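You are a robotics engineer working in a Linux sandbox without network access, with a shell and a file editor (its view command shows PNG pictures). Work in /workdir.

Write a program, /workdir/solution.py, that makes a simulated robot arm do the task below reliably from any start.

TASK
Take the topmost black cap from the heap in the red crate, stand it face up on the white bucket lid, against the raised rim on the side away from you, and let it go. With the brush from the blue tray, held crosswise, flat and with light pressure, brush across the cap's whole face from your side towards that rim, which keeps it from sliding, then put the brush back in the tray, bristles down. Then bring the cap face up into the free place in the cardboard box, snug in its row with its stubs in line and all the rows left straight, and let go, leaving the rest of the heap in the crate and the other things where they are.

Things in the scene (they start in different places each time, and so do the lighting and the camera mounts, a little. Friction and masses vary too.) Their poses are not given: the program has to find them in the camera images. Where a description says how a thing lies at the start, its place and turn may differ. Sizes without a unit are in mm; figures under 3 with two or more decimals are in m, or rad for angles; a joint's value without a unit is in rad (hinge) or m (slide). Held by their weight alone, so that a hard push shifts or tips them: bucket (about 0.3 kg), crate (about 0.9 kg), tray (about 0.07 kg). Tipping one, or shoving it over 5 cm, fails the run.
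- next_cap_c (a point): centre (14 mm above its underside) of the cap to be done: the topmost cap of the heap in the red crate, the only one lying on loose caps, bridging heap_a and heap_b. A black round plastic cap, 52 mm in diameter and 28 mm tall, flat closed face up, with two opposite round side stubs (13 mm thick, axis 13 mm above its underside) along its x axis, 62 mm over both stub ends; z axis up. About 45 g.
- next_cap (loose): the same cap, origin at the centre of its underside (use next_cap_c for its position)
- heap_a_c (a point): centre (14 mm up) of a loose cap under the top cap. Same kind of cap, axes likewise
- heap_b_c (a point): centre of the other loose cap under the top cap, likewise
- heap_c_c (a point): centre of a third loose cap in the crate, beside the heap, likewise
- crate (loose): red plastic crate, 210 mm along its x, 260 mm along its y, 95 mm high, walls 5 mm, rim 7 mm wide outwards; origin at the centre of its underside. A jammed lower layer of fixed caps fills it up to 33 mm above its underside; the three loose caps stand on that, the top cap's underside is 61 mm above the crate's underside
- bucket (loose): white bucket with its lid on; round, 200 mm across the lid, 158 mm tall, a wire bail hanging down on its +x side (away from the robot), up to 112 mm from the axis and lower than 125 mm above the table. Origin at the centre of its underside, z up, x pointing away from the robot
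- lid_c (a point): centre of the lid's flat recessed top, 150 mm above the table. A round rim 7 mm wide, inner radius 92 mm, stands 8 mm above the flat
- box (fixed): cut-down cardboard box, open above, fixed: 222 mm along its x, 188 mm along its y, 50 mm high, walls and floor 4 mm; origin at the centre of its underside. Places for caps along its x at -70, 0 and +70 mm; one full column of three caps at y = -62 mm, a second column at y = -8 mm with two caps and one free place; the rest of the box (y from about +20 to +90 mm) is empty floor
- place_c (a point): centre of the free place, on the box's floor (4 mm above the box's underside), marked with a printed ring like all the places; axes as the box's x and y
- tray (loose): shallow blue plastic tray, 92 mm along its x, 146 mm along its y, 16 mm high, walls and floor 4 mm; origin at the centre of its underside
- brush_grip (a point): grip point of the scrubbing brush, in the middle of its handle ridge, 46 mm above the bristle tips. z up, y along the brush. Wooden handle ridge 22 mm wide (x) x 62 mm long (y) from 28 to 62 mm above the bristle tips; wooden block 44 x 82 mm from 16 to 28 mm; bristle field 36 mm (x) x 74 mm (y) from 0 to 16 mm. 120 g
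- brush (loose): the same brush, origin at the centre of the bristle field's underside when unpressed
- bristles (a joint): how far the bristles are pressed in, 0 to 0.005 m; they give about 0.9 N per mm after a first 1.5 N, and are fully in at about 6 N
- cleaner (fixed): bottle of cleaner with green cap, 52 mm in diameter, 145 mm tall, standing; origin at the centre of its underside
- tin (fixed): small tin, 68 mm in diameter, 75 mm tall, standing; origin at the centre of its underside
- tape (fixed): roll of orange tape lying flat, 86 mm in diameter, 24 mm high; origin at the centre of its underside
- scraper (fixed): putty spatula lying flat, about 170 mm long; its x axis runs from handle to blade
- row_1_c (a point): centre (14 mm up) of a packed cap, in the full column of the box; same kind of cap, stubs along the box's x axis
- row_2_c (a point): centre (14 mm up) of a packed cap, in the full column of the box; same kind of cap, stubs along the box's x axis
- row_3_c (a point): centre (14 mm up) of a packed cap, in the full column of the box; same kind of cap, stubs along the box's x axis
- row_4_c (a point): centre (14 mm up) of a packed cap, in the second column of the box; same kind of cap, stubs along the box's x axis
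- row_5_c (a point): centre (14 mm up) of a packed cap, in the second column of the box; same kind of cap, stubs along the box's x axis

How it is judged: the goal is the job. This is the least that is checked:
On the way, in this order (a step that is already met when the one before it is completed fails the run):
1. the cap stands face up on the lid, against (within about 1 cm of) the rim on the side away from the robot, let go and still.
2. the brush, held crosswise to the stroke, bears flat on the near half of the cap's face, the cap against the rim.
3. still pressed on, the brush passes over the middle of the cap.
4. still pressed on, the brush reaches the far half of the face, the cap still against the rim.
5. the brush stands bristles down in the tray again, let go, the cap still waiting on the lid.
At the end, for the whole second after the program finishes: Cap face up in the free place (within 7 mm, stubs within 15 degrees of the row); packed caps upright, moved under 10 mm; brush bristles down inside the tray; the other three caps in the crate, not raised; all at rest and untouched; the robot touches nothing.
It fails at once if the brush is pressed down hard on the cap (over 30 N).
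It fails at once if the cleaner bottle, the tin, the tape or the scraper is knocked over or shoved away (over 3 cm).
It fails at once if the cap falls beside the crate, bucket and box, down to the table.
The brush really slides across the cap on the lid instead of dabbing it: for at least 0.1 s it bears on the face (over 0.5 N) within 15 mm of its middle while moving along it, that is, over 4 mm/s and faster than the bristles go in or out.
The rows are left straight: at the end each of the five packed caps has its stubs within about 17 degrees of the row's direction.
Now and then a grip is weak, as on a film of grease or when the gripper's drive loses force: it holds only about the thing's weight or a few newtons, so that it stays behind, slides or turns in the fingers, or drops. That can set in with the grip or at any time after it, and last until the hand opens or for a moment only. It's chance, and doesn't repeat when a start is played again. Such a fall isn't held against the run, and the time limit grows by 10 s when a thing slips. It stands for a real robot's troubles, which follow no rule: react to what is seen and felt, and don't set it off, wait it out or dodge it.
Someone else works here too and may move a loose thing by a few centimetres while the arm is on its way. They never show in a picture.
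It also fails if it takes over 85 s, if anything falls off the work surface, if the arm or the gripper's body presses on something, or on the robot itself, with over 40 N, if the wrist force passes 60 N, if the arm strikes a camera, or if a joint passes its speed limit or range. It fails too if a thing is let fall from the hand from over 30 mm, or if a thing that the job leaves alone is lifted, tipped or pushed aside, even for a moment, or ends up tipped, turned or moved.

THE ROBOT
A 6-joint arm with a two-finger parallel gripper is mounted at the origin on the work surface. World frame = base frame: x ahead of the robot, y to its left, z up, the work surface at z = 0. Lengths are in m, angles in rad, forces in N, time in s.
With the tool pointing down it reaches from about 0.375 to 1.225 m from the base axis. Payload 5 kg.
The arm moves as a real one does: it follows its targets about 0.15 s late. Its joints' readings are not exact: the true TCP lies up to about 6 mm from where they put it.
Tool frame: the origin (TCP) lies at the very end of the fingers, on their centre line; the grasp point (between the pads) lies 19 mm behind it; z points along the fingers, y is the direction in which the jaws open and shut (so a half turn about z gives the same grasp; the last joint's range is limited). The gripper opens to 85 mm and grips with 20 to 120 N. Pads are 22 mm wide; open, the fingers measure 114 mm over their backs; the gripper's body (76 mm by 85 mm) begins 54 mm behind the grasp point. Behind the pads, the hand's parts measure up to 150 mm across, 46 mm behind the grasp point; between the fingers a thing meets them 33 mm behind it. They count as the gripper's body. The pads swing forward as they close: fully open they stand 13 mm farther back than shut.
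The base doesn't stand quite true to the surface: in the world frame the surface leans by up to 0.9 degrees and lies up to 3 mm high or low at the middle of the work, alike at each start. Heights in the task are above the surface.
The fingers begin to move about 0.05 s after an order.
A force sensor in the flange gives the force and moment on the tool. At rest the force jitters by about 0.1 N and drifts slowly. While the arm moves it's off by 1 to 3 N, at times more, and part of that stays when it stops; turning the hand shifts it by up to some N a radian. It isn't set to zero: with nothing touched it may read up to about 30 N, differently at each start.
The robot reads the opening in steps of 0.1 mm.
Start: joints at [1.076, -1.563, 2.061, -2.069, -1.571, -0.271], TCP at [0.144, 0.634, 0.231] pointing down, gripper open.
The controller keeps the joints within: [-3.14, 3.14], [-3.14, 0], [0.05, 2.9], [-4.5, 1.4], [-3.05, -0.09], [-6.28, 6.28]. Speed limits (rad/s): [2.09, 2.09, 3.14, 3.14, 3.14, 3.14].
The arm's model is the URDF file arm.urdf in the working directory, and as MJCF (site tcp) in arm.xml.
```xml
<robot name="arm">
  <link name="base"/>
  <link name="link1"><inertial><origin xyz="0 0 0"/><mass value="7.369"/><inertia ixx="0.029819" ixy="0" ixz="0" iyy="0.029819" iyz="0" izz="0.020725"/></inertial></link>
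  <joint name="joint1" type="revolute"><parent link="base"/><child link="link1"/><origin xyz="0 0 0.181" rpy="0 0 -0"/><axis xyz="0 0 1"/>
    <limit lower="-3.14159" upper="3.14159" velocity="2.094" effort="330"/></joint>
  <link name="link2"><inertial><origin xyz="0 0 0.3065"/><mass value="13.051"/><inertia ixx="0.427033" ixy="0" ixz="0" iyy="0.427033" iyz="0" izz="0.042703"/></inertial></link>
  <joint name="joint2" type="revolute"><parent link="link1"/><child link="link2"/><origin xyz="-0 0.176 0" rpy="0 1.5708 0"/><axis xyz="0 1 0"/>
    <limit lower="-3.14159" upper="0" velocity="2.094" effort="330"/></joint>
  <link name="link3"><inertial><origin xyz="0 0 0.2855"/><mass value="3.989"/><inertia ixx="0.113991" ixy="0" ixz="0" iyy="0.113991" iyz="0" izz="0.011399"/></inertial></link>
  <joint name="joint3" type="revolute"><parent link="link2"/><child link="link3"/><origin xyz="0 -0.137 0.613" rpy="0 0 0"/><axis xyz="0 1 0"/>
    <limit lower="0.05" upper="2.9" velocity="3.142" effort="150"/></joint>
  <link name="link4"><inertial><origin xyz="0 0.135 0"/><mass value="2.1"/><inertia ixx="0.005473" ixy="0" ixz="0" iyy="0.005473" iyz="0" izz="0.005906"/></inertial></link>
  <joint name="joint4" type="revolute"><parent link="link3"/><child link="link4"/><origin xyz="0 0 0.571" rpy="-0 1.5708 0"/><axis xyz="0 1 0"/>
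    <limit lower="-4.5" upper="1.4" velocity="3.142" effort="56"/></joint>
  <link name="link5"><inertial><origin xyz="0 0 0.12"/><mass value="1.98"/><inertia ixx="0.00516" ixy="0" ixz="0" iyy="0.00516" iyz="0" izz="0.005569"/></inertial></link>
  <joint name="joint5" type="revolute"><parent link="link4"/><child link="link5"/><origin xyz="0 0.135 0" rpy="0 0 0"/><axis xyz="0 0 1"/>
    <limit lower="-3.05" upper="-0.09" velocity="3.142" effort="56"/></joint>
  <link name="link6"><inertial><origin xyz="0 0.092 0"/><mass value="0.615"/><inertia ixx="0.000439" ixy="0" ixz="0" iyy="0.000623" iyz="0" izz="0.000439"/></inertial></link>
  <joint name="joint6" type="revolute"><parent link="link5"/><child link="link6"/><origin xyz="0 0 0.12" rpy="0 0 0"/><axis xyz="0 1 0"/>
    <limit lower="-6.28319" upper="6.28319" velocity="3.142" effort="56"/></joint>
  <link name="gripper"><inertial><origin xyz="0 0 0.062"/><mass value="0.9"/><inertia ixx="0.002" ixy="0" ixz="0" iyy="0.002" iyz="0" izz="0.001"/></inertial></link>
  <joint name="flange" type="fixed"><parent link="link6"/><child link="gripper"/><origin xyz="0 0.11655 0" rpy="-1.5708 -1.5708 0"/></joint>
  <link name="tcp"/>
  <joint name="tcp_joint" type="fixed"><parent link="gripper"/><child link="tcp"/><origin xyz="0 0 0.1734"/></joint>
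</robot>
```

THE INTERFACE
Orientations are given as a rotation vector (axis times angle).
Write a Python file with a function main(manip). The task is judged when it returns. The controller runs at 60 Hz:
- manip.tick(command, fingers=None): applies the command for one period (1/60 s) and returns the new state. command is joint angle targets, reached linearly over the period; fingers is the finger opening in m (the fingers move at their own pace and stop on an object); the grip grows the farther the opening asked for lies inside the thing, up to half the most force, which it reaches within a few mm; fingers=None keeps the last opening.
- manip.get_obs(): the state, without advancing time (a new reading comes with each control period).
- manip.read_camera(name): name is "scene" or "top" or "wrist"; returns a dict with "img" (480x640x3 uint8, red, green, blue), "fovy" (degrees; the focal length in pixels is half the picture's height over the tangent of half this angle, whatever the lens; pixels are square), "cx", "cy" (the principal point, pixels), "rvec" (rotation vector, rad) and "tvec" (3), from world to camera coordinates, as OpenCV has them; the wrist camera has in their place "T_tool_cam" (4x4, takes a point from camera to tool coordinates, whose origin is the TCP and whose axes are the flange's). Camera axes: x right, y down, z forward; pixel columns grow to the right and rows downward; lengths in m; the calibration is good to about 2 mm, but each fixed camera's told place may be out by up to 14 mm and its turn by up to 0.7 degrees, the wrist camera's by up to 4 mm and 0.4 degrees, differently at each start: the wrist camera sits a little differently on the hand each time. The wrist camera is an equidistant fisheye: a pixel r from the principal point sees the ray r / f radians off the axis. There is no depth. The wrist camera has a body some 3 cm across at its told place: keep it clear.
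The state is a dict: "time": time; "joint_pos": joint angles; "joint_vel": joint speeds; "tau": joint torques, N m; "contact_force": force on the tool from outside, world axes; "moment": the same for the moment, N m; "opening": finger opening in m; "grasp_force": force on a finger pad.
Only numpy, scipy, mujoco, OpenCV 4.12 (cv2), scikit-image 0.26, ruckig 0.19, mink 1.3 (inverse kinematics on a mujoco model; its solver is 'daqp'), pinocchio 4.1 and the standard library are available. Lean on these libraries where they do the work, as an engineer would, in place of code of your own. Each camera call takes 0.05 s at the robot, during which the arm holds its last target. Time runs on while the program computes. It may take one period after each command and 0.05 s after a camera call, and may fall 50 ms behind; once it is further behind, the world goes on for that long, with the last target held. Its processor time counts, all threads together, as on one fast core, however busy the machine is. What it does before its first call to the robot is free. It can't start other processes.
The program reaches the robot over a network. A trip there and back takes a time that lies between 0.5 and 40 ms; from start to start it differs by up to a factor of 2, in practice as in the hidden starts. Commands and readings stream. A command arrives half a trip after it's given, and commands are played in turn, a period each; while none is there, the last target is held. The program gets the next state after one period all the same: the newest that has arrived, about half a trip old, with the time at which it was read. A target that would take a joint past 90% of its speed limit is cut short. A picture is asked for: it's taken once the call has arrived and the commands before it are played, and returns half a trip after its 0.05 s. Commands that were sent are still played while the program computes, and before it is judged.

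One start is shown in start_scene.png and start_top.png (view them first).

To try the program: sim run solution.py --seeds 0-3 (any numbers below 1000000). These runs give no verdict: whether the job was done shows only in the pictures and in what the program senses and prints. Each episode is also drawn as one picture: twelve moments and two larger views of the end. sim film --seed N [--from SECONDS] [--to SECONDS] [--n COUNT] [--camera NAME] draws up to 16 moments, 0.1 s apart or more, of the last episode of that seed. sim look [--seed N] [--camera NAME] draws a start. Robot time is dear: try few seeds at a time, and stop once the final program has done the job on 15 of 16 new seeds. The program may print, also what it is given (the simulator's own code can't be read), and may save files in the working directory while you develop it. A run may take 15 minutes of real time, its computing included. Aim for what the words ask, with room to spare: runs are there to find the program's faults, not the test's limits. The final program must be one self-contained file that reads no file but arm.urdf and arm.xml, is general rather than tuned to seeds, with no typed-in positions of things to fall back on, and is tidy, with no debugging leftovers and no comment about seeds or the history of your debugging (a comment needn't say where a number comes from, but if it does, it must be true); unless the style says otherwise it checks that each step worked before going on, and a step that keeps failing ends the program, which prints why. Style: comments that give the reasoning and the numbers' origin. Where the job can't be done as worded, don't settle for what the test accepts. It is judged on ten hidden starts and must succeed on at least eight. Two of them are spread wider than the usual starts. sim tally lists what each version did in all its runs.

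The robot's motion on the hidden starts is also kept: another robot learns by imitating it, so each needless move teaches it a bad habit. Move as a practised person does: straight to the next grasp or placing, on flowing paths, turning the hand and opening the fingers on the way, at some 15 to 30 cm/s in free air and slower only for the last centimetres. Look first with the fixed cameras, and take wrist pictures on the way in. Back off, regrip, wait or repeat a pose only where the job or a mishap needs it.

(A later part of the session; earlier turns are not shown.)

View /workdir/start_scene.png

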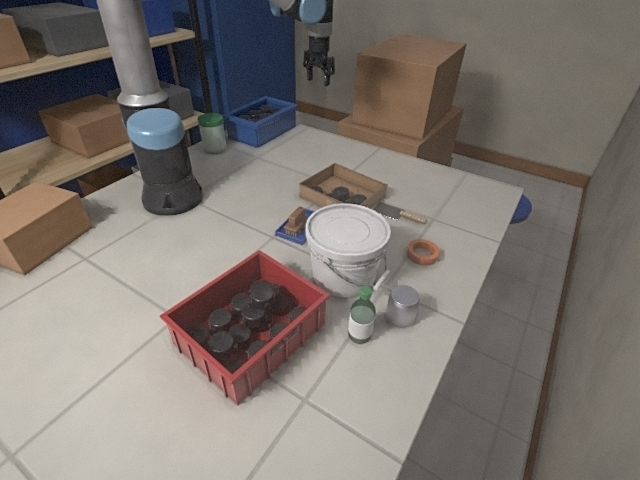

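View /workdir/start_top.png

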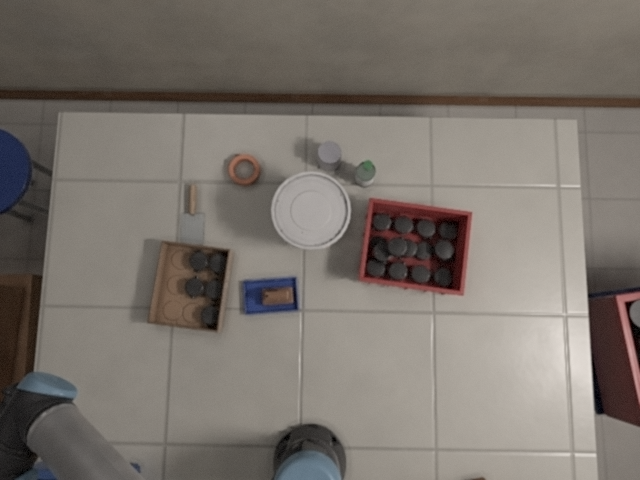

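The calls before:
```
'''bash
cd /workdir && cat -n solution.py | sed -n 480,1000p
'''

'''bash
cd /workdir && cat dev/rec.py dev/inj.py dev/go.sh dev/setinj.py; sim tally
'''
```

```text
   480	        return p if score > 0.5 and self.is_black(view, p) else None
   481	
   482	    @staticmethod
   483	    def is_black(view, p):
   484	        """Tells a face from the rings printed in the box and on the lid."""
   485	        face = place(CAP_FACE, p)
   486	        grey, warmth = (np.median(view.sample(image, face)) for image in (view.grey, view.warmth))
   487	        return abs(warmth) < 0.2 * grey + 4 and grey < 0.9 * np.percentile(view.grey[::8, ::8], 85)
   488	
   489	    @staticmethod
   490	    def candidates(view, around):
   491	        return peaks(view.score_map(view.rgb, CAP_TOP, around, 0.15, 1.5 * MM, 2.5), around, 1.5 * MM, (0,), 0.4)
   492	
   493	
   494	class Brush(Thing):
   495	    name, width, openings = "brush", 22 * MM, (46 * MM, 34 * MM)
   496	    body = [block((-24, 24), (-43, 43), (0, 29)), block((-12, 12), (-32, 32), (28, 63))]
   497	    yaw_play, slides, clearly = (0,), np.arange(-21, 13, 1.5) * MM, 0.03
   498	    # Across the ridge, fingertips 10 mm above the block; or higher, to lift the camera over the bucket.
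   499	    grips = [pose(0, 0, z * MM, np.pi / 2) for z in (38, 46)]
   500	
   501	    @staticmethod
   502	    def outline(view, p):
   503	        return silhouette(place(view.eye, inverse(p)), BRUSH_BLOCK, BRUSH_REST, 3)
   504	
   505	    def grip_edges(self, view, p):
   506	        edges = np.vstack([self.outline(view, p), BRUSH_HOLE])
   507	        return edges[place(edges[:, :3], relative(view.hand, p))[:, 0] > 10 * MM]  # the end before the fingers
   508	
   509	    @staticmethod
   510	    def rate(view, edges, poses):
   511	        return view.rate(view.warmth, edges, poses, 0.5 * MM, 3, True)
   512	
   513	    def locate(self, view, guess, reach):
   514	        """Its pose at the guessed height, or None."""
   515	        p, _ = view.scan(view.warmth, self.outline(view, guess), guess, reach, 2 * MM, 5, spread(0.4, 0.1), True)
   516	        for spans in ((6, 4), (3, 2)):
   517	            p, quality = view.fit(view.warmth, self.outline(view, p), p, pose(0.02, 0.02, 0, 0.2), spans, True)
   518	        return p if quality > 0.65 else None
   519	
   520	    @staticmethod
   521	    def candidates(view, around):
   522	        yaws, top = spread(np.pi / 2, 0.15), model(rectangle(*BRUSH_BLOCK[0], 3))
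   523	        return peaks(view.score_map(view.warmth, top, around, 0.15, 3 * MM, 4, yaws, True), around, 3 * MM, yaws, 0.3)
   524	
   525	
   526	# ---------------------------------------------------------------- the arm
   527	
   528	class Leg:
   529	    """A straight, jerk-limited displacement, which `bow` may bend sideways. Speed builds up in 1.5 ramps."""
   530	
   531	    def __init__(self, delta, start, speed, ramp=0.3, bow=0.0):
   532	        self.delta, self.start, self.bow = delta, start, bow
   533	        self.length = max(np.linalg.norm(delta[:3]), np.abs(delta[3:]).max() * speed / TURN_RATE, 1e-6)
   534	        goal = ruckig.InputParameter(1)
   535	        goal.target_position = [self.length]
   536	        goal.max_velocity, goal.max_acceleration, goal.max_jerk = [speed], [speed / ramp], [2 * speed / ramp ** 2]
   537	        self.profile = ruckig.Trajectory(1)
   538	        ruckig.Ruckig(1).calculate(goal, self.profile)
   539	        self.end = start + self.profile.duration
   540	
   541	    def at(self, t):
   542	        u = self.profile.at_time(min(max(t - self.start, 0), self.profile.duration))[0][0] / self.length
   543	        return self.delta * u + self.bow * 4 * u * (1 - u)
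   544	
   545	
   546	class Arm:
   547	    """The hand's target is the sum of all running legs. Legs that overlap in time round the corner
   548	    between them, and a correction is just one more leg, so the path never has to stop."""
   549	    FLIP = np.diag([1.0, -1, -1])  # between the tool frame and the hand's
   550	
   551	    def __init__(self, manip):
   552	        self.manip = manip
   553	        self.model = pin.buildModelFromUrdf("arm.urdf")
   554	        self.data, self.tcp = self.model.createData(), self.model.getFrameId("tcp")
   555	        self.state = manip.get_obs()
   556	        self.q = np.array(self.state["joint_pos"])
   557	        self.origin = self.forward(self.q)
   558	        self.legs, self.clock, self.hurry = [], 0.0, 0
   559	        self.fingers, self.gripping, self.lost_at = None, False, None
   560	        self.forces = [self.state["contact_force"]] * 22
   561	        self.mount = None
   562	
   563	    def forward(self, q):
   564	        pin.framesForwardKinematics(self.model, self.data, q)
   565	        frame = self.data.oMf[self.tcp]
   566	        return from_matrix(frame.rotation @ self.FLIP, frame.translation)
   567	
   568	    def solve(self, p):
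   569	        """Newton steps from the last joint targets, which keeps the arm's posture."""
   570	        goal, q = pin.SE3(turn(p) @ self.FLIP, p[:3]), self.q.copy()
   571	        for _ in range(10):
   572	            pin.framesForwardKinematics(self.model, self.data, q)
   573	            error = pin.log6(self.data.oMf[self.tcp].actInv(goal)).vector
   574	            if np.abs(error).max() < 1e-6:
   575	                break
   576	            q += np.linalg.solve(pin.computeFrameJacobian(self.model, self.data, q, self.tcp), error)
   577	        if (q < self.model.lowerPositionLimit + 0.03).any() or (q > self.model.upperPositionLimit - 0.03).any():
   578	            raise GiveUp("the goal is out of the arm's reach")
   579	        return q
   580	
   581	    @property
   582	    def actual(self):
   583	        return self.forward(self.state["joint_pos"])
   584	
   585	    @property
   586	    def target(self):
   587	        return self.origin + sum(leg.at(self.clock) for leg in self.legs)
   588	
   589	    @property
   590	    def goal(self):
   591	        """Where the legs planned so far will end."""
   592	        return self.origin + sum(leg.delta for leg in self.legs)
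   593	
   594	    @property
   595	    def end(self):
   596	        return max([leg.end for leg in self.legs], default=self.clock)
   597	
   598	    def force(self):
   599	        return np.mean(self.forces[-3:], 0)
   600	
   601	    def free_force(self):
   602	        """The sensor has no zero and wanders, so contact is a change from 0.1 to 0.4 s ago."""
   603	        return np.median(self.forces[-22:-6], 0)
   604	
   605	    def towards(self, goal):
   606	        delta = goal - self.goal
   607	        delta[3] = wrap(delta[3])
   608	        return delta
   609	
   610	    def add(self, leg):
   611	        self.legs.append(leg)
   612	        return leg
   613	
   614	    def move(self, goal, speed=FAST, overlap=0.45, bow=0.0):
   615	        """Plan a leg that sets off `overlap` seconds before the others end."""
   616	        return self.add(Leg(self.towards(goal), max(self.end - overlap, self.clock), speed, bow=bow))
   617	
   618	    def steer(self, goal):
   619	        """Correct the goal, from now on, in about half a second."""
   620	        delta = self.towards(goal)
   621	        self.add(Leg(delta, self.clock, np.clip(np.linalg.norm(delta[:3]) / 0.25, 1 * MM, 0.15), ramp=0.2))
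   622	
   623	    def cancel(self, leg):
   624	        if leg in self.legs:
   625	            self.legs.remove(leg)
   626	            self.origin = self.origin + leg.at(self.clock)
   627	
   628	    def tick(self, pace=1.0):
   629	        if self.hurry:
   630	            pace, self.hurry = pace * 1.7, self.hurry - 1
   631	        self.clock += DT * pace
   632	        for leg in [leg for leg in self.legs if leg.end <= self.clock]:
   633	            self.cancel(leg)
   634	        self.q = self.solve(self.target)
   635	        self.state = self.manip.tick(self.q, self.fingers)
   636	        self.forces.append(self.state["contact_force"])
   637	
   638	    def step(self):
   639	        """One period, watching the grip: empty fingers go on closing to the opening asked for."""
   640	        self.tick()
   641	        if self.gripping and self.state["opening"] < self.fingers + 3 * MM:
   642	            self.gripping, self.lost_at = False, self.actual
   643	            self.halt()
   644	            raise Mishap("it slipped out of the fingers")
   645	
   646	    def run_to(self, t, guarded=False):
   647	        while self.clock < t:
   648	            self.step()
   649	            if guarded and np.linalg.norm(self.force() - self.free_force()) > 6:  # twice the error in motion
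   650	                self.back_off()
   651	                raise Mishap("the hand met something on its way down")
   652	
   653	    def halt(self):
   654	        """Brake along the path, in a quarter of a second."""
   655	        for pace in np.linspace(1, 0, 15):
   656	            self.tick(pace)
   657	        self.origin, self.legs = self.target, []
   658	
   659	    def back_off(self):
   660	        """The target runs ahead of the arm: put it behind it at once, then rise."""
   661	        self.origin, self.legs = self.goal + self.towards(self.actual) + UP * 3 * MM, []
   662	        self.move(self.goal + UP * 25 * MM, NEAR)
   663	
   664	    def calibrate(self):
   665	        """The wrist camera sits up to 4 mm from its told place; the open pads show by how much."""
   666	        shot = self.manip.read_camera("wrist")
   667	        T = shot["T_tool_cam"]
   668	        told = from_matrix(self.FLIP @ T[:3, :3], self.FLIP @ T[:3, 3])
   669	        view = View.wrist(shot, pose(), told)
   670	        pads, quality = view.fit(view.rgb, PADS, pose(), pose(0.01, 0.01, 0.01, 0.004), (12, 10, 6, 4, 4))
   671	        self.mount = relative(pads, told) if quality > 0.6 else told
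   672	
   673	    def look(self):
   674	        """A wrist picture on the move.
   675	
   676	        The target stands still for some four periods meanwhile. Three hurried periods before and three
   677	        after make that up, and the arm's lag smooths it out."""
   678	        self.hurry = 3
   679	        while self.hurry:
   680	            self.step()
   681	        before = self.state
   682	        shot = self.manip.read_camera("wrist")
   683	        self.state, self.hurry = self.manip.get_obs(), 3
   684	        ahead = max(self.state["time"] - before["time"] - 0.05, 0)  # it is exposed as its 0.05 s begin
   685	        hand = self.forward(before["joint_pos"] + ahead * before["joint_vel"])
   686	        view = View.wrist(shot, hand, self.mount)
   687	        view.hide(hand_body(self.state["opening"]), hand)
   688	        return view
   689	
   690	    def close(self, width):
   691	        """Asking for 10 mm less than the width gives the full 60 N; half of that counts as a grip."""
   692	        opening, self.fingers = self.fingers, width - 10 * MM
   693	        for _ in range(30):
   694	            self.step()
   695	            if self.state["grasp_force"] > 30:
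   696	                break
   697	        force, gap = self.state["grasp_force"], self.state["opening"]
   698	        if force <= 30 or abs(gap - width) > 4 * MM:
   699	            self.open(opening)
   700	            raise Mishap(f"the fingers closed to {gap / MM:.0f} mm with {force:.0f} N")
   701	        self.gripping = True
   702	
   703	    def open(self, opening):
   704	        """Returns as soon as the pads are clear."""
   705	        self.gripping, self.fingers = False, opening
   706	        clear = min(opening - 1 * MM, self.state["opening"] + 6 * MM)
   707	        for _ in range(30):
   708	            self.step()
   709	            if self.state["opening"] > clear:
   710	                break
   711	
   712	
   713	# ---------------------------------------------------------------- the job
   714	
   715	class Job:
   716	    def __init__(self, manip):
   717	        self.manip, self.arm = manip, Arm(manip)
   718	        self.cap, self.brush = Cap(), Brush()
   719	        self.crate = self.box = self.tray = self.lid = self.place_x = None
   720	        self.holding = self.gripped = self.held = None  # the thing; its pose in the hand, as taken and as seen
   721	        self.heap_views, self.loose_caps = [], []
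   722	        self.on_heap, self.brushed, self.packed = True, False, False
   723	
   724	    def survey(self):
   725	        """First look, with the fixed cameras."""
   726	        top = View.fixed(self.manip.read_camera("top"))
   727	        crate, box, tray = colour_blobs(top)
   728	        self.crate, crate_quality = locate_rim(top, CRATE, crate, 45 * MM, swing=0.64)
   729	        self.box, box_quality = locate_rim(top, BOX, box, 55 * MM, swing=0.64)
   730	        self.place_x = free_place(top, self.box)
   731	        self.arm.calibrate()
   732	        self.tray, tray_quality = locate_tray(top, tray, 30 * MM, swing=0.64)
   733	        self.brush.pose = self.tray + UP * FLOOR
   734	        self.spot(self.brush, top, 40 * MM)
   735	        self.lid, lid_quality = locate_lid(top, pose(*AREA_CORNER + AREA_SIZE / 2), 0.33)
   736	        if min(crate_quality, box_quality, tray_quality, lid_quality) < 0.25:
   737	            raise GiveUp("the top camera does not show all of crate, box, tray and bucket")
   738	        # Only the top cap's face lies at the same place in both pictures when drawn at its height.
   739	        # Each is counted from the crate's rim in that picture, which cancels the cameras' errors.
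   740	        scene = View.fixed(self.manip.read_camera("scene"))
   741	        crate, _ = locate_rim(scene, CRATE, self.crate, 50 * MM)
   742	        scores = sum(view.score_map(view.rgb, CAP_TOP, pose(*p[:2], HEAP_Z), 0.1, 2 * MM, 3)
   743	                     for view, p in ((top, self.crate), (scene, crate)))
   744	        self.cap.pose, _ = best_of(scores, pose(*crate[:2], HEAP_Z), 2 * MM)
   745	        self.spot(self.cap, scene, 4 * MM)
   746	        self.cap.pose[:2] += (self.crate - crate)[:2]
   747	        self.heap_views.append((scene, crate))
   748	
   749	    # -- how things lie
   750	
   751	    def on_lid(self, thing):
   752	        return thing is not self.holding and apart(thing.pose, self.lid) < RIM_R and thing.pose[2] > LID_Z / 2
   753	
   754	    def cap_at_rim(self, slack=4 * MM):
   755	        x, y = (self.cap.pose - self.lid)[:2]
   756	        return self.on_lid(self.cap) and abs(np.arctan2(y, x)) < 0.2 and np.hypot(x, y) > AT_RIM - slack
   757	
   758	    def brush_in_tray(self):
   759	        corners = place(block((-18, 18), (-37, 37), (0,)), self.brush.pose)
   760	        return self.holding is not self.brush and all(TRAY.holds(self.tray, corner) for corner in corners)
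   761	
   762	    def packed_caps(self):
   763	        return [compose(self.box, pose(x, y, FLOOR)) for x in PLACES_X for y in (ROW_Y, FULL_ROW_Y)
   764	                if (x, y) != (self.place_x, ROW_Y)]
   765	
   766	    def supports(self, p):
   767	        """The heights at which a thing can stand at this place."""
   768	        if apart(p, self.lid) < RIM_R:
   769	            return [self.lid[2] + LID_Z, self.lid[2] + LID_Z + CAP_H]
   770	        if CRATE.holds(self.crate, p):
   771	            return [self.crate[2] + LAYER_Z, self.crate[2] + HEAP_Z]
   772	        if BOX.holds(self.box, p):
   773	            return [self.box[2] + FLOOR, self.box[2] + FLOOR + CAP_H]
   774	        return [self.tray[2] + (FLOOR if TRAY.holds(self.tray, p) else 0)]
   775	
   776	    def settled(self, p):
   777	        """The pose stood level on the nearest support."""
   778	        return pose(*p[:2], min(self.supports(p), key=lambda z: abs(z - p[2])), p[3])
   779	
   780	    def room(self, hands, opening):
   781	        """For each hand pose, its least distance from the containers and the other caps."""
   782	        outline = hand_points(opening)
   783	        points = np.array([place(outline, hand) for hand in hands])
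   784	        gaps = [walls.distance(p, points) for walls, p in ((CRATE, self.crate), (BOX, self.box), (TRAY, self.tray))]
   785	        gaps += [cylinder_distance(self.lid, 0.1, RIM_Z, points)]
   786	        gaps += [cylinder_distance(p, CAP_R, CAP_H, points) for p in self.packed_caps() + self.loose_caps]
   787	        return np.min(gaps, (0, 2))
   788	
   789	    # -- looking. The see_* update what they look for, allow for its having been moved, and say if they saw it.
   790	
   791	    def look(self):
   792	        view = self.arm.look()
   793	        if self.holding:
   794	            self.held, slipped = self.holding.in_hand(view, self.gripped)
   795	            if slipped:
   796	                print(f"the {self.holding.name} has shifted in the fingers")
   797	                self.gripped = self.held
   798	            view.hide(self.holding.body, compose(view.hand, self.held))
   799	            self.arm.step()  # keeps the commands flowing between two long computations
   800	        return view
   801	
   802	    def see_crate(self, view):
   803	        crate, quality = locate_rim(view, CRATE, self.crate, 60 * MM)
   804	        if quality > 0.7:
   805	            self.cap.pose, self.crate = compose(crate, relative(self.crate, self.cap.pose)), crate
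   806	            if self.on_heap:
   807	                self.heap_views.append((view, crate))
   808	        return quality > 0.7
   809	
   810	    def see_lid(self, view):
   811	        lid, quality = locate_lid(view, self.lid, 60 * MM)
   812	        if quality > 0.35:  # white on white: often only the rim's inner edge shows
   813	            for thing in filter(self.on_lid, (self.cap, self.brush)):
   814	                thing.pose = thing.pose + lid - self.lid
   815	            self.lid = lid
   816	        return quality > 0.35
   817	
   818	    def see_tray(self, view):
   819	        view.hide(BUCKET_BODY, self.lid)
   820	        # The large lid nearby gives the table's height better than the small tray could.
   821	        tray, quality = locate_tray(view, at_height(self.tray, self.lid[2]), 60 * MM)
   822	        if quality > 0.5:
   823	            if TRAY.holds(self.tray, self.brush.pose):
   824	                self.brush.pose = compose(tray, relative(self.tray, self.brush.pose))
   825	            self.tray = tray
   826	        return quality > 0.5
   827	
   828	    def see_box(self, view):
   829	        box, quality = locate_rim(view, BOX, self.box, 40 * MM)
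   830	        if quality > 0.7:
   831	            self.box = box
   832	        return quality > 0.7
   833	
   834	    @staticmethod
   835	    def spot(thing, view, reach):
   836	        found = thing.locate(view, thing.pose, reach)
   837	        if found is not None:
   838	            thing.pose = found
   839	        return found is not None
   840	
   841	    def see(self, thing, view):
   842	        """First what it stands on, which gives its height, then the thing itself."""
   843	        reach = 45 * MM
   844	        if self.on_lid(thing):
   845	            self.see_lid(view)
   846	        elif TRAY.holds(self.tray, thing.pose):
   847	            self.see_tray(view)
   848	        elif BOX.holds(self.box, thing.pose):
   849	            self.see_box(view)
   850	            reach = 20 * MM  # among caps of the same height, a wider search could find a neighbour
   851	        elif thing is self.cap and CRATE.holds(self.crate, thing.pose):
   852	            self.see_crate(view)
   853	            reach = reach if self.on_heap else 20 * MM
   854	        self.arm.step()
   855	        return self.spot(thing, view, reach)
   856	
   857	    def is_other_cap(self, p):
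   858	        """Whether a cap at p is a packed one, or one that lay in the crate from the start."""
   859	        if any(apart(p, other) < 25 * MM for other in self.packed_caps()):
   860	            return True
   861	        if not CRATE.holds(self.crate, p) or p[2] > self.crate[2] + (LAYER_Z + HEAP_Z) / 2:
   862	            return False
   863	        return any(view.scan(view.rgb, CAP_TOP, compose(crate, relative(self.crate, p)), 3 * MM, MM, 2)[1] > 0.45
   864	                   for view, crate in self.heap_views)
   865	
   866	    def search(self, thing, view):
   867	        """The likeliest upright pose of the thing within 15 cm of where it was lost, or None."""
   868	        levels = [self.tray[2], *self.supports(self.crate), *self.supports(self.lid)]
   869	        options = [(score, self.settled(p)) for z in levels if z < view.hand[2]
   870	                   for p, score in thing.candidates(view, pose(*thing.pose[:2], z))
   871	                   if abs(self.settled(p)[2] - z) < 8 * MM]
   872	        options.sort(key=lambda option: -option[0])
   873	        found = [p for p in (thing.locate(view, p, 8 * MM) for _, p in options) if p is not None]
   874	        if thing is self.cap:
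   875	            others = [self.is_other_cap(p) for p in found]
   876	            self.loose_caps = [p for p, other in zip(found, others) if other and CRATE.holds(self.crate, p)]
   877	            found = [p for p, other in zip(found, others) if not other]
   878	        return found[0] if found else None
   879	
   880	    def find(self, thing):
   881	        """Look for a lost thing: from over it, then from higher up, then with the camera on its other side."""
   882	        arm = self.arm
   883	        arm.fingers = thing.openings[0]
   884	        low, high = max(arm.goal[2], self.supports(thing.pose)[0] + 90 * MM), self.travel_height() + 60 * MM
   885	        for z, yaw in ((low, arm.goal[3]), (high, arm.goal[3]), (high, arm.goal[3] + 3)):
   886	            self.hop(pose(*thing.pose[:2], z, yaw))
   887	            arm.run_to(arm.end + 0.15)
   888	            found = self.search(thing, self.look())
   889	            if found is not None:
   890	                thing.pose, self.on_heap = found, self.on_heap and thing is not self.cap
   891	                return
   892	        raise GiveUp(f"the {thing.name} does not stand upright anywhere near where it was lost")
   893	
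   894	    # -- moving
   895	
   896	    def travel_height(self):
   897	        """Hand height that passes 22 mm over the bucket, the tallest thing, and over what stands on it."""
   898	        standing = [thing for thing in (self.cap, self.brush) if thing is not self.holding]
   899	        top = max([self.lid[2] + RIM_Z] + [place(np.vstack(t.body), t.pose)[:, 2].max() for t in standing])
   900	        return top + 22 * MM - (self.held[2] if self.holding else 0)
   901	
   902	    def hop(self, goal):
   903	        """Plan up, across and down as one arc, and return the leg across.
   904	
   905	        The overlaps round the corners within about 25 mm of the upright legs, which clears the walls of
   906	        the crate and a bucket close beside the tray. Short hops stay low."""
   907	        arm, start = self.arm, self.arm.goal
   908	        high = max(goal[2], self.travel_height() if apart(start, goal) > 40 * MM else start[2])
   909	        if high > start[2] + 1 * MM:
   910	            arm.move(at_height(start, high), overlap=np.inf)
   911	        # A long chord would pass too near the base for the hand to point down, so it is bowed outwards.
   912	        middle = (start + goal)[:2] / 2
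   913	        least = min(0.45, np.linalg.norm(start[:2]), np.linalg.norm(goal[:2]))
   914	        across = arm.move(at_height(goal, high), overlap=0.55 if high - arm.target[2] > 80 * MM else 0.35,
   915	                          bow=pose(*middle * max(least / np.linalg.norm(middle) - 1, 0)))
   916	        if high > goal[2] + 1 * MM:
   917	            arm.move(goal, overlap=0.5)
   918	        return across
   919	
   920	    def approach(self, aim, see, hover, speed=NEAR, opening=None):
   921	        """Go to aim(), straight down over the last `hover`. Returns with that last leg under way.
   922	
   923	        One picture is taken as the goal comes into view and one as the last leg begins. If that one
   924	        asks for more than a small correction, the hand stops and lines up first."""
   925	        arm = self.arm
   926	        goal = aim() + UP * hover
   927	        far = apart(arm.goal, goal) > 40 * MM
   928	        across = self.hop(goal)
   929	        arm.run_to(across.start + 0.4 * far)
   930	        arm.fingers = opening or arm.fingers
   931	        if far:
   932	            arm.run_to(across.end - (0.25 if arm.target[2] > goal[2] + 50 * MM else 0.55))
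   933	            if see(self.look()):
   934	                arm.steer(aim() + UP * hover)
   935	        for _ in range(3):
   936	            arm.run_to(arm.end - 0.4)
   937	            arm.run_to(arm.move(aim(), speed, overlap=0.4).start + 0.2)
   938	            if see(self.look()) and apart(aim(), arm.goal) < 8 * MM and self.turning(aim()) < 0.3:
   939	                arm.steer(aim())
   940	                return
   941	            arm.halt()
   942	            self.hop(aim() + UP * hover)
   943	        arm.run_to(arm.end)
   944	        raise Mishap("the goal is not to be seen where it should be")
   945	
   946	    def turning(self, hand):
   947	        return abs(self.arm.towards(hand)[3])
   948	
   949	    def easiest(self, hands, opening):
   950	        """Of the hand poses with 3 mm of room, the one that takes the least turning; else the roomiest."""
   951	        turns = np.array([self.turning(hand) for hand in hands])
   952	        return hands[np.argmax(np.minimum(self.room(hands, opening), 3 * MM) - 0.3 * MM * turns)]
   953	
   954	    def pick(self, thing, grips):
   955	        """Take the thing, unless it is in the hand already. Both things look the same after a half turn."""
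   956	        if self.holding is thing:
   957	            return
   958	        arm = self.arm
   959	
   960	        def hands():
   961	            return [compose(thing.pose + pose(yaw=a), grip) for grip in grips for a in (0, np.pi)]
   962	        opening = next((o for o in thing.openings if self.room(hands(), o).max() > 3 * MM), thing.openings[-1])
   963	        room = self.room(hands(), opening).max()
   964	        if room < -2 * MM:
   965	            raise GiveUp(f"the {thing.name} lies where the fingers have no room")
   966	        try:
   967	            self.approach(lambda: self.easiest(hands(), opening), lambda view: self.see(thing, view), 45 * MM,
   968	                          NEAR if opening == thing.openings[0] else WARY, opening)
   969	        except Mishap:
   970	            self.find(thing)
   971	            raise
   972	        arm.run_to(arm.end + 0.05, guarded=True)
   973	        arm.close(thing.width)
   974	        self.holding = thing
   975	        self.held = self.gripped = relative(arm.goal, thing.pose) * [1, 0, 1, 1, 1, 1]  # the jaws centre it
   976	
   977	    def hands_for(self, p):
   978	        """The two hand poses that put the held thing at p."""
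   979	        return [compose(p + pose(yaw=a), inverse(self.held)) for a in (0, np.pi)]
   980	
   981	    def lower(self, aim, see, hover, threshold, shy=pose(), watch=False):
   982	        """Bring the held thing down until it bears with `threshold` N. Returns the force without contact.
   983	
   984	        The move ends 7 mm high, twice the worst error of height, and blends into a creep. It comes down
   985	        `shy` to one side and slides over at the end, so as not to land on what it is to stand against.
   986	        With `watch`, the goal is looked at once more on the way, as it may yet be moved."""
   987	        arm, early = self.arm, UP * 7 * MM
   988	        self.approach(lambda: aim() + shy + early, see, hover)
   989	        arrival, planned = arm.end, aim()
   990	        creep = arm.move(arm.goal - UP * 16 * MM, CREEP)
   991	        arm.add(Leg(-shy, arrival, 0.02, ramp=0.12))
   992	        while arm.clock < creep.end + 0.2:
   993	            arm.step()
   994	            if watch and arm.clock > arrival - 0.2:
   995	                watch = False
   996	                if see(self.look()) and apart(aim(), planned) > 4.5 * MM:
   997	                    arm.back_off()
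   998	                    raise Mishap("the goal has moved")
   999	            free = arm.free_force()
  1000	            if arm.force()[2] - free[2] > (threshold if arm.clock > arrival else 5):  # braking upsets the reading
```

```text
# development wrapper: runs solution.py unchanged, records what it sensed and prints diagnostics
import sys,pickle,time,traceback,numpy as np
sys.path.insert(0,'/workdir'); sys.dont_write_bytecode=True
import solution as S
class Proxy:
    def __init__(s,m): s.m=m; s.log=[]; s.pics=[]
    def get_obs(s): return s.m.get_obs()
    def tick(s,q,f=None):
        o=s.m.tick(q,f); s.log.append((q,f,o)); return o
    def read_camera(s,n):
        c=s.m.read_camera(n); s.pics.append([n,c,s.m.get_obs(),None,'']); return c
def f(i):
    if isinstance(i,np.ndarray): return np.round(i*[1e3,1e3,1e3,57.3,57.3,57.3],1)[:6 if abs(i[4:]).max()>1e-3 else 4].tolist()
    return round(float(i),2) if isinstance(i,(float,np.floating)) else i
def after(o,n,g):
    h=getattr(o,n)
    def w(*a,**k):
        r=h(*a,**k); g(r,*a); return r
    w.__name__=n; setattr(o,n,w)
def main(manip,proxy=Proxy):
    p=proxy(manip); orig=S.View.wrist.__func__
    def wrist(cls,shot,hand,mount):
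        p.pics[-1][3]=(hand,mount); return orig(cls,shot,hand,mount)
    S.View.wrist=classmethod(wrist)
    say=S.print=lambda *a: print('%5.1f'%(p.log[-1][2]['time'] if p.log else 0),*map(f,a))
    for n in('locate_rim','locate_lid','locate_tray'): after(S,n,lambda r,*a,n=n:say('  .',n,*r))
    for c in(S.Cap,S.Brush): after(c,'locate',lambda r,s,*a:say('  .',s.name,r))
    after(S.Thing,'in_hand',lambda r,s,v,g:say('  . held',r[0]-g,r[1]))
    after(S.Job,'lower',lambda r,j,aim,*a:say('touch',(j.arm.actual-aim())[2]*1e3))
    after(S.Job,'search',lambda r,*a:say('search',r))
    after(S.Job,'stand_cap',lambda r,j:say('gap',j.cap.pose-j.lid))
    after(S.Job,'return_brush',lambda r,j:say('intray',S.relative(j.tray,j.brush.pose)))
    after(S.Job,'pack_cap',lambda r,j:say('packed',j.place_x,S.relative(j.box,j.cap.pose)-S.pose(j.place_x,S.ROW_Y)))
    try: S.main(p)
    except Exception: traceback.print_exc(file=sys.stdout)
    k=time.time_ns(); pickle.dump((p.log,p.pics),open(f'/workdir/data/run_{k}.pkl','wb')); print(f'REC {k}')
# development only: lets go of the thing behind the program's back, to exercise its recovery
import sys,json;sys.path.insert(0,'/workdir/dev');sys.dont_write_bytecode=True
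import rec
class Drop(rec.Proxy):
    n=0;t0=None;was=False;cfg=None
    def read_camera(s,n):
        c=s.m.read_camera(n); s.pics.append([n,c,s.m.get_obs(),None,'look'])
        if n=='top' and s.cfg is None: s.cfg=json.load(open('/workdir/dev/inj.json'))['%.5f'%c['tvec'][2]];print('INJECT',s.cfg)
        return c
    def get_obs(s): return s.fake(s.m.get_obs())
    def fake(s,o):
        if s.cfg and s.n==s.cfg[0] and s.cfg[1]<=o['time']-s.t0<s.cfg[1]+s.cfg[2]+.15: return dict(o,opening=s.w,grasp_force=60.)
        return o
    def tick(s,q,f=None):
        if s.cfg and s.n==s.cfg[0] and s.cfg[1]<=s.t-s.t0<s.cfg[1]+s.cfg[2]: f=s.w+.003
        o=s.m.tick(q,f); s.log.append((q,f,o)); s.t=o['time']; o=s.fake(o)
        g=o['grasp_force']>30
        if g and not s.was and (s.t0 is None or s.t-s.t0>2.5) and s.n<s.cfg[0]: s.n+=1;s.t0=s.t;s.w=o['opening']
        s.was=g
        return o
def main(manip): rec.main(manip,Drop)
#!/bin/bash
cd /workdir; sim run ${2:-dev/rec.py} --seeds $1 > dev/last.log 2>&1
python3 - <<'P'
import re,os
t=open('/workdir/dev/last.log').read()
for blk in re.split(r'(?m)^(?=seed \d+:)',t):
    m=re.match(r'seed (\d+):',blk); k=re.search(r'REC (\d+)',blk)
    if m and k: os.rename(f'/workdir/data/run_{k[1]}.pkl',f'/workdir/data/r{m[1]}.pkl')
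print(re.sub(r' *REC \d+\n','',t))
P
cat dev/last.log >> dev/all.log
import sys,json,pickle
out={}
for a in sys.argv[1:]:
    seed,k,t,d=a.split(',');c=pickle.load(open(f'/workdir/data/r{seed}.pkl','rb'))[1][0][1];out['%.5f'%c['tvec'][2]]=[int(k),float(t),float(d)]
json.dump(out,open('/workdir/dev/inj.json','w'))
version 1, dev/grab.py: 12 runs, on seeds 0-11; peak wrist force 0 N, highest fall 0 mm, largest shift of a thing to be left alone 0 mm
version 2, dev/survey.py: 2 runs, on seeds 5-6; peak wrist force 3 N, highest fall 0 mm, largest shift of a thing to be left alone 0 mm
version 3, dev/rec.py: 18 runs, on seeds 0-3,5-14; peak wrist force 35 N, highest fall 2 mm, largest shift of a thing to be left alone 3 mm
version 4, dev/inj.py: 8 runs, on seeds 7,9-14; peak wrist force 60 N, highest fall 163 mm, largest shift of a thing to be left alone 0 mm
The program as it stands hasn't run.
```

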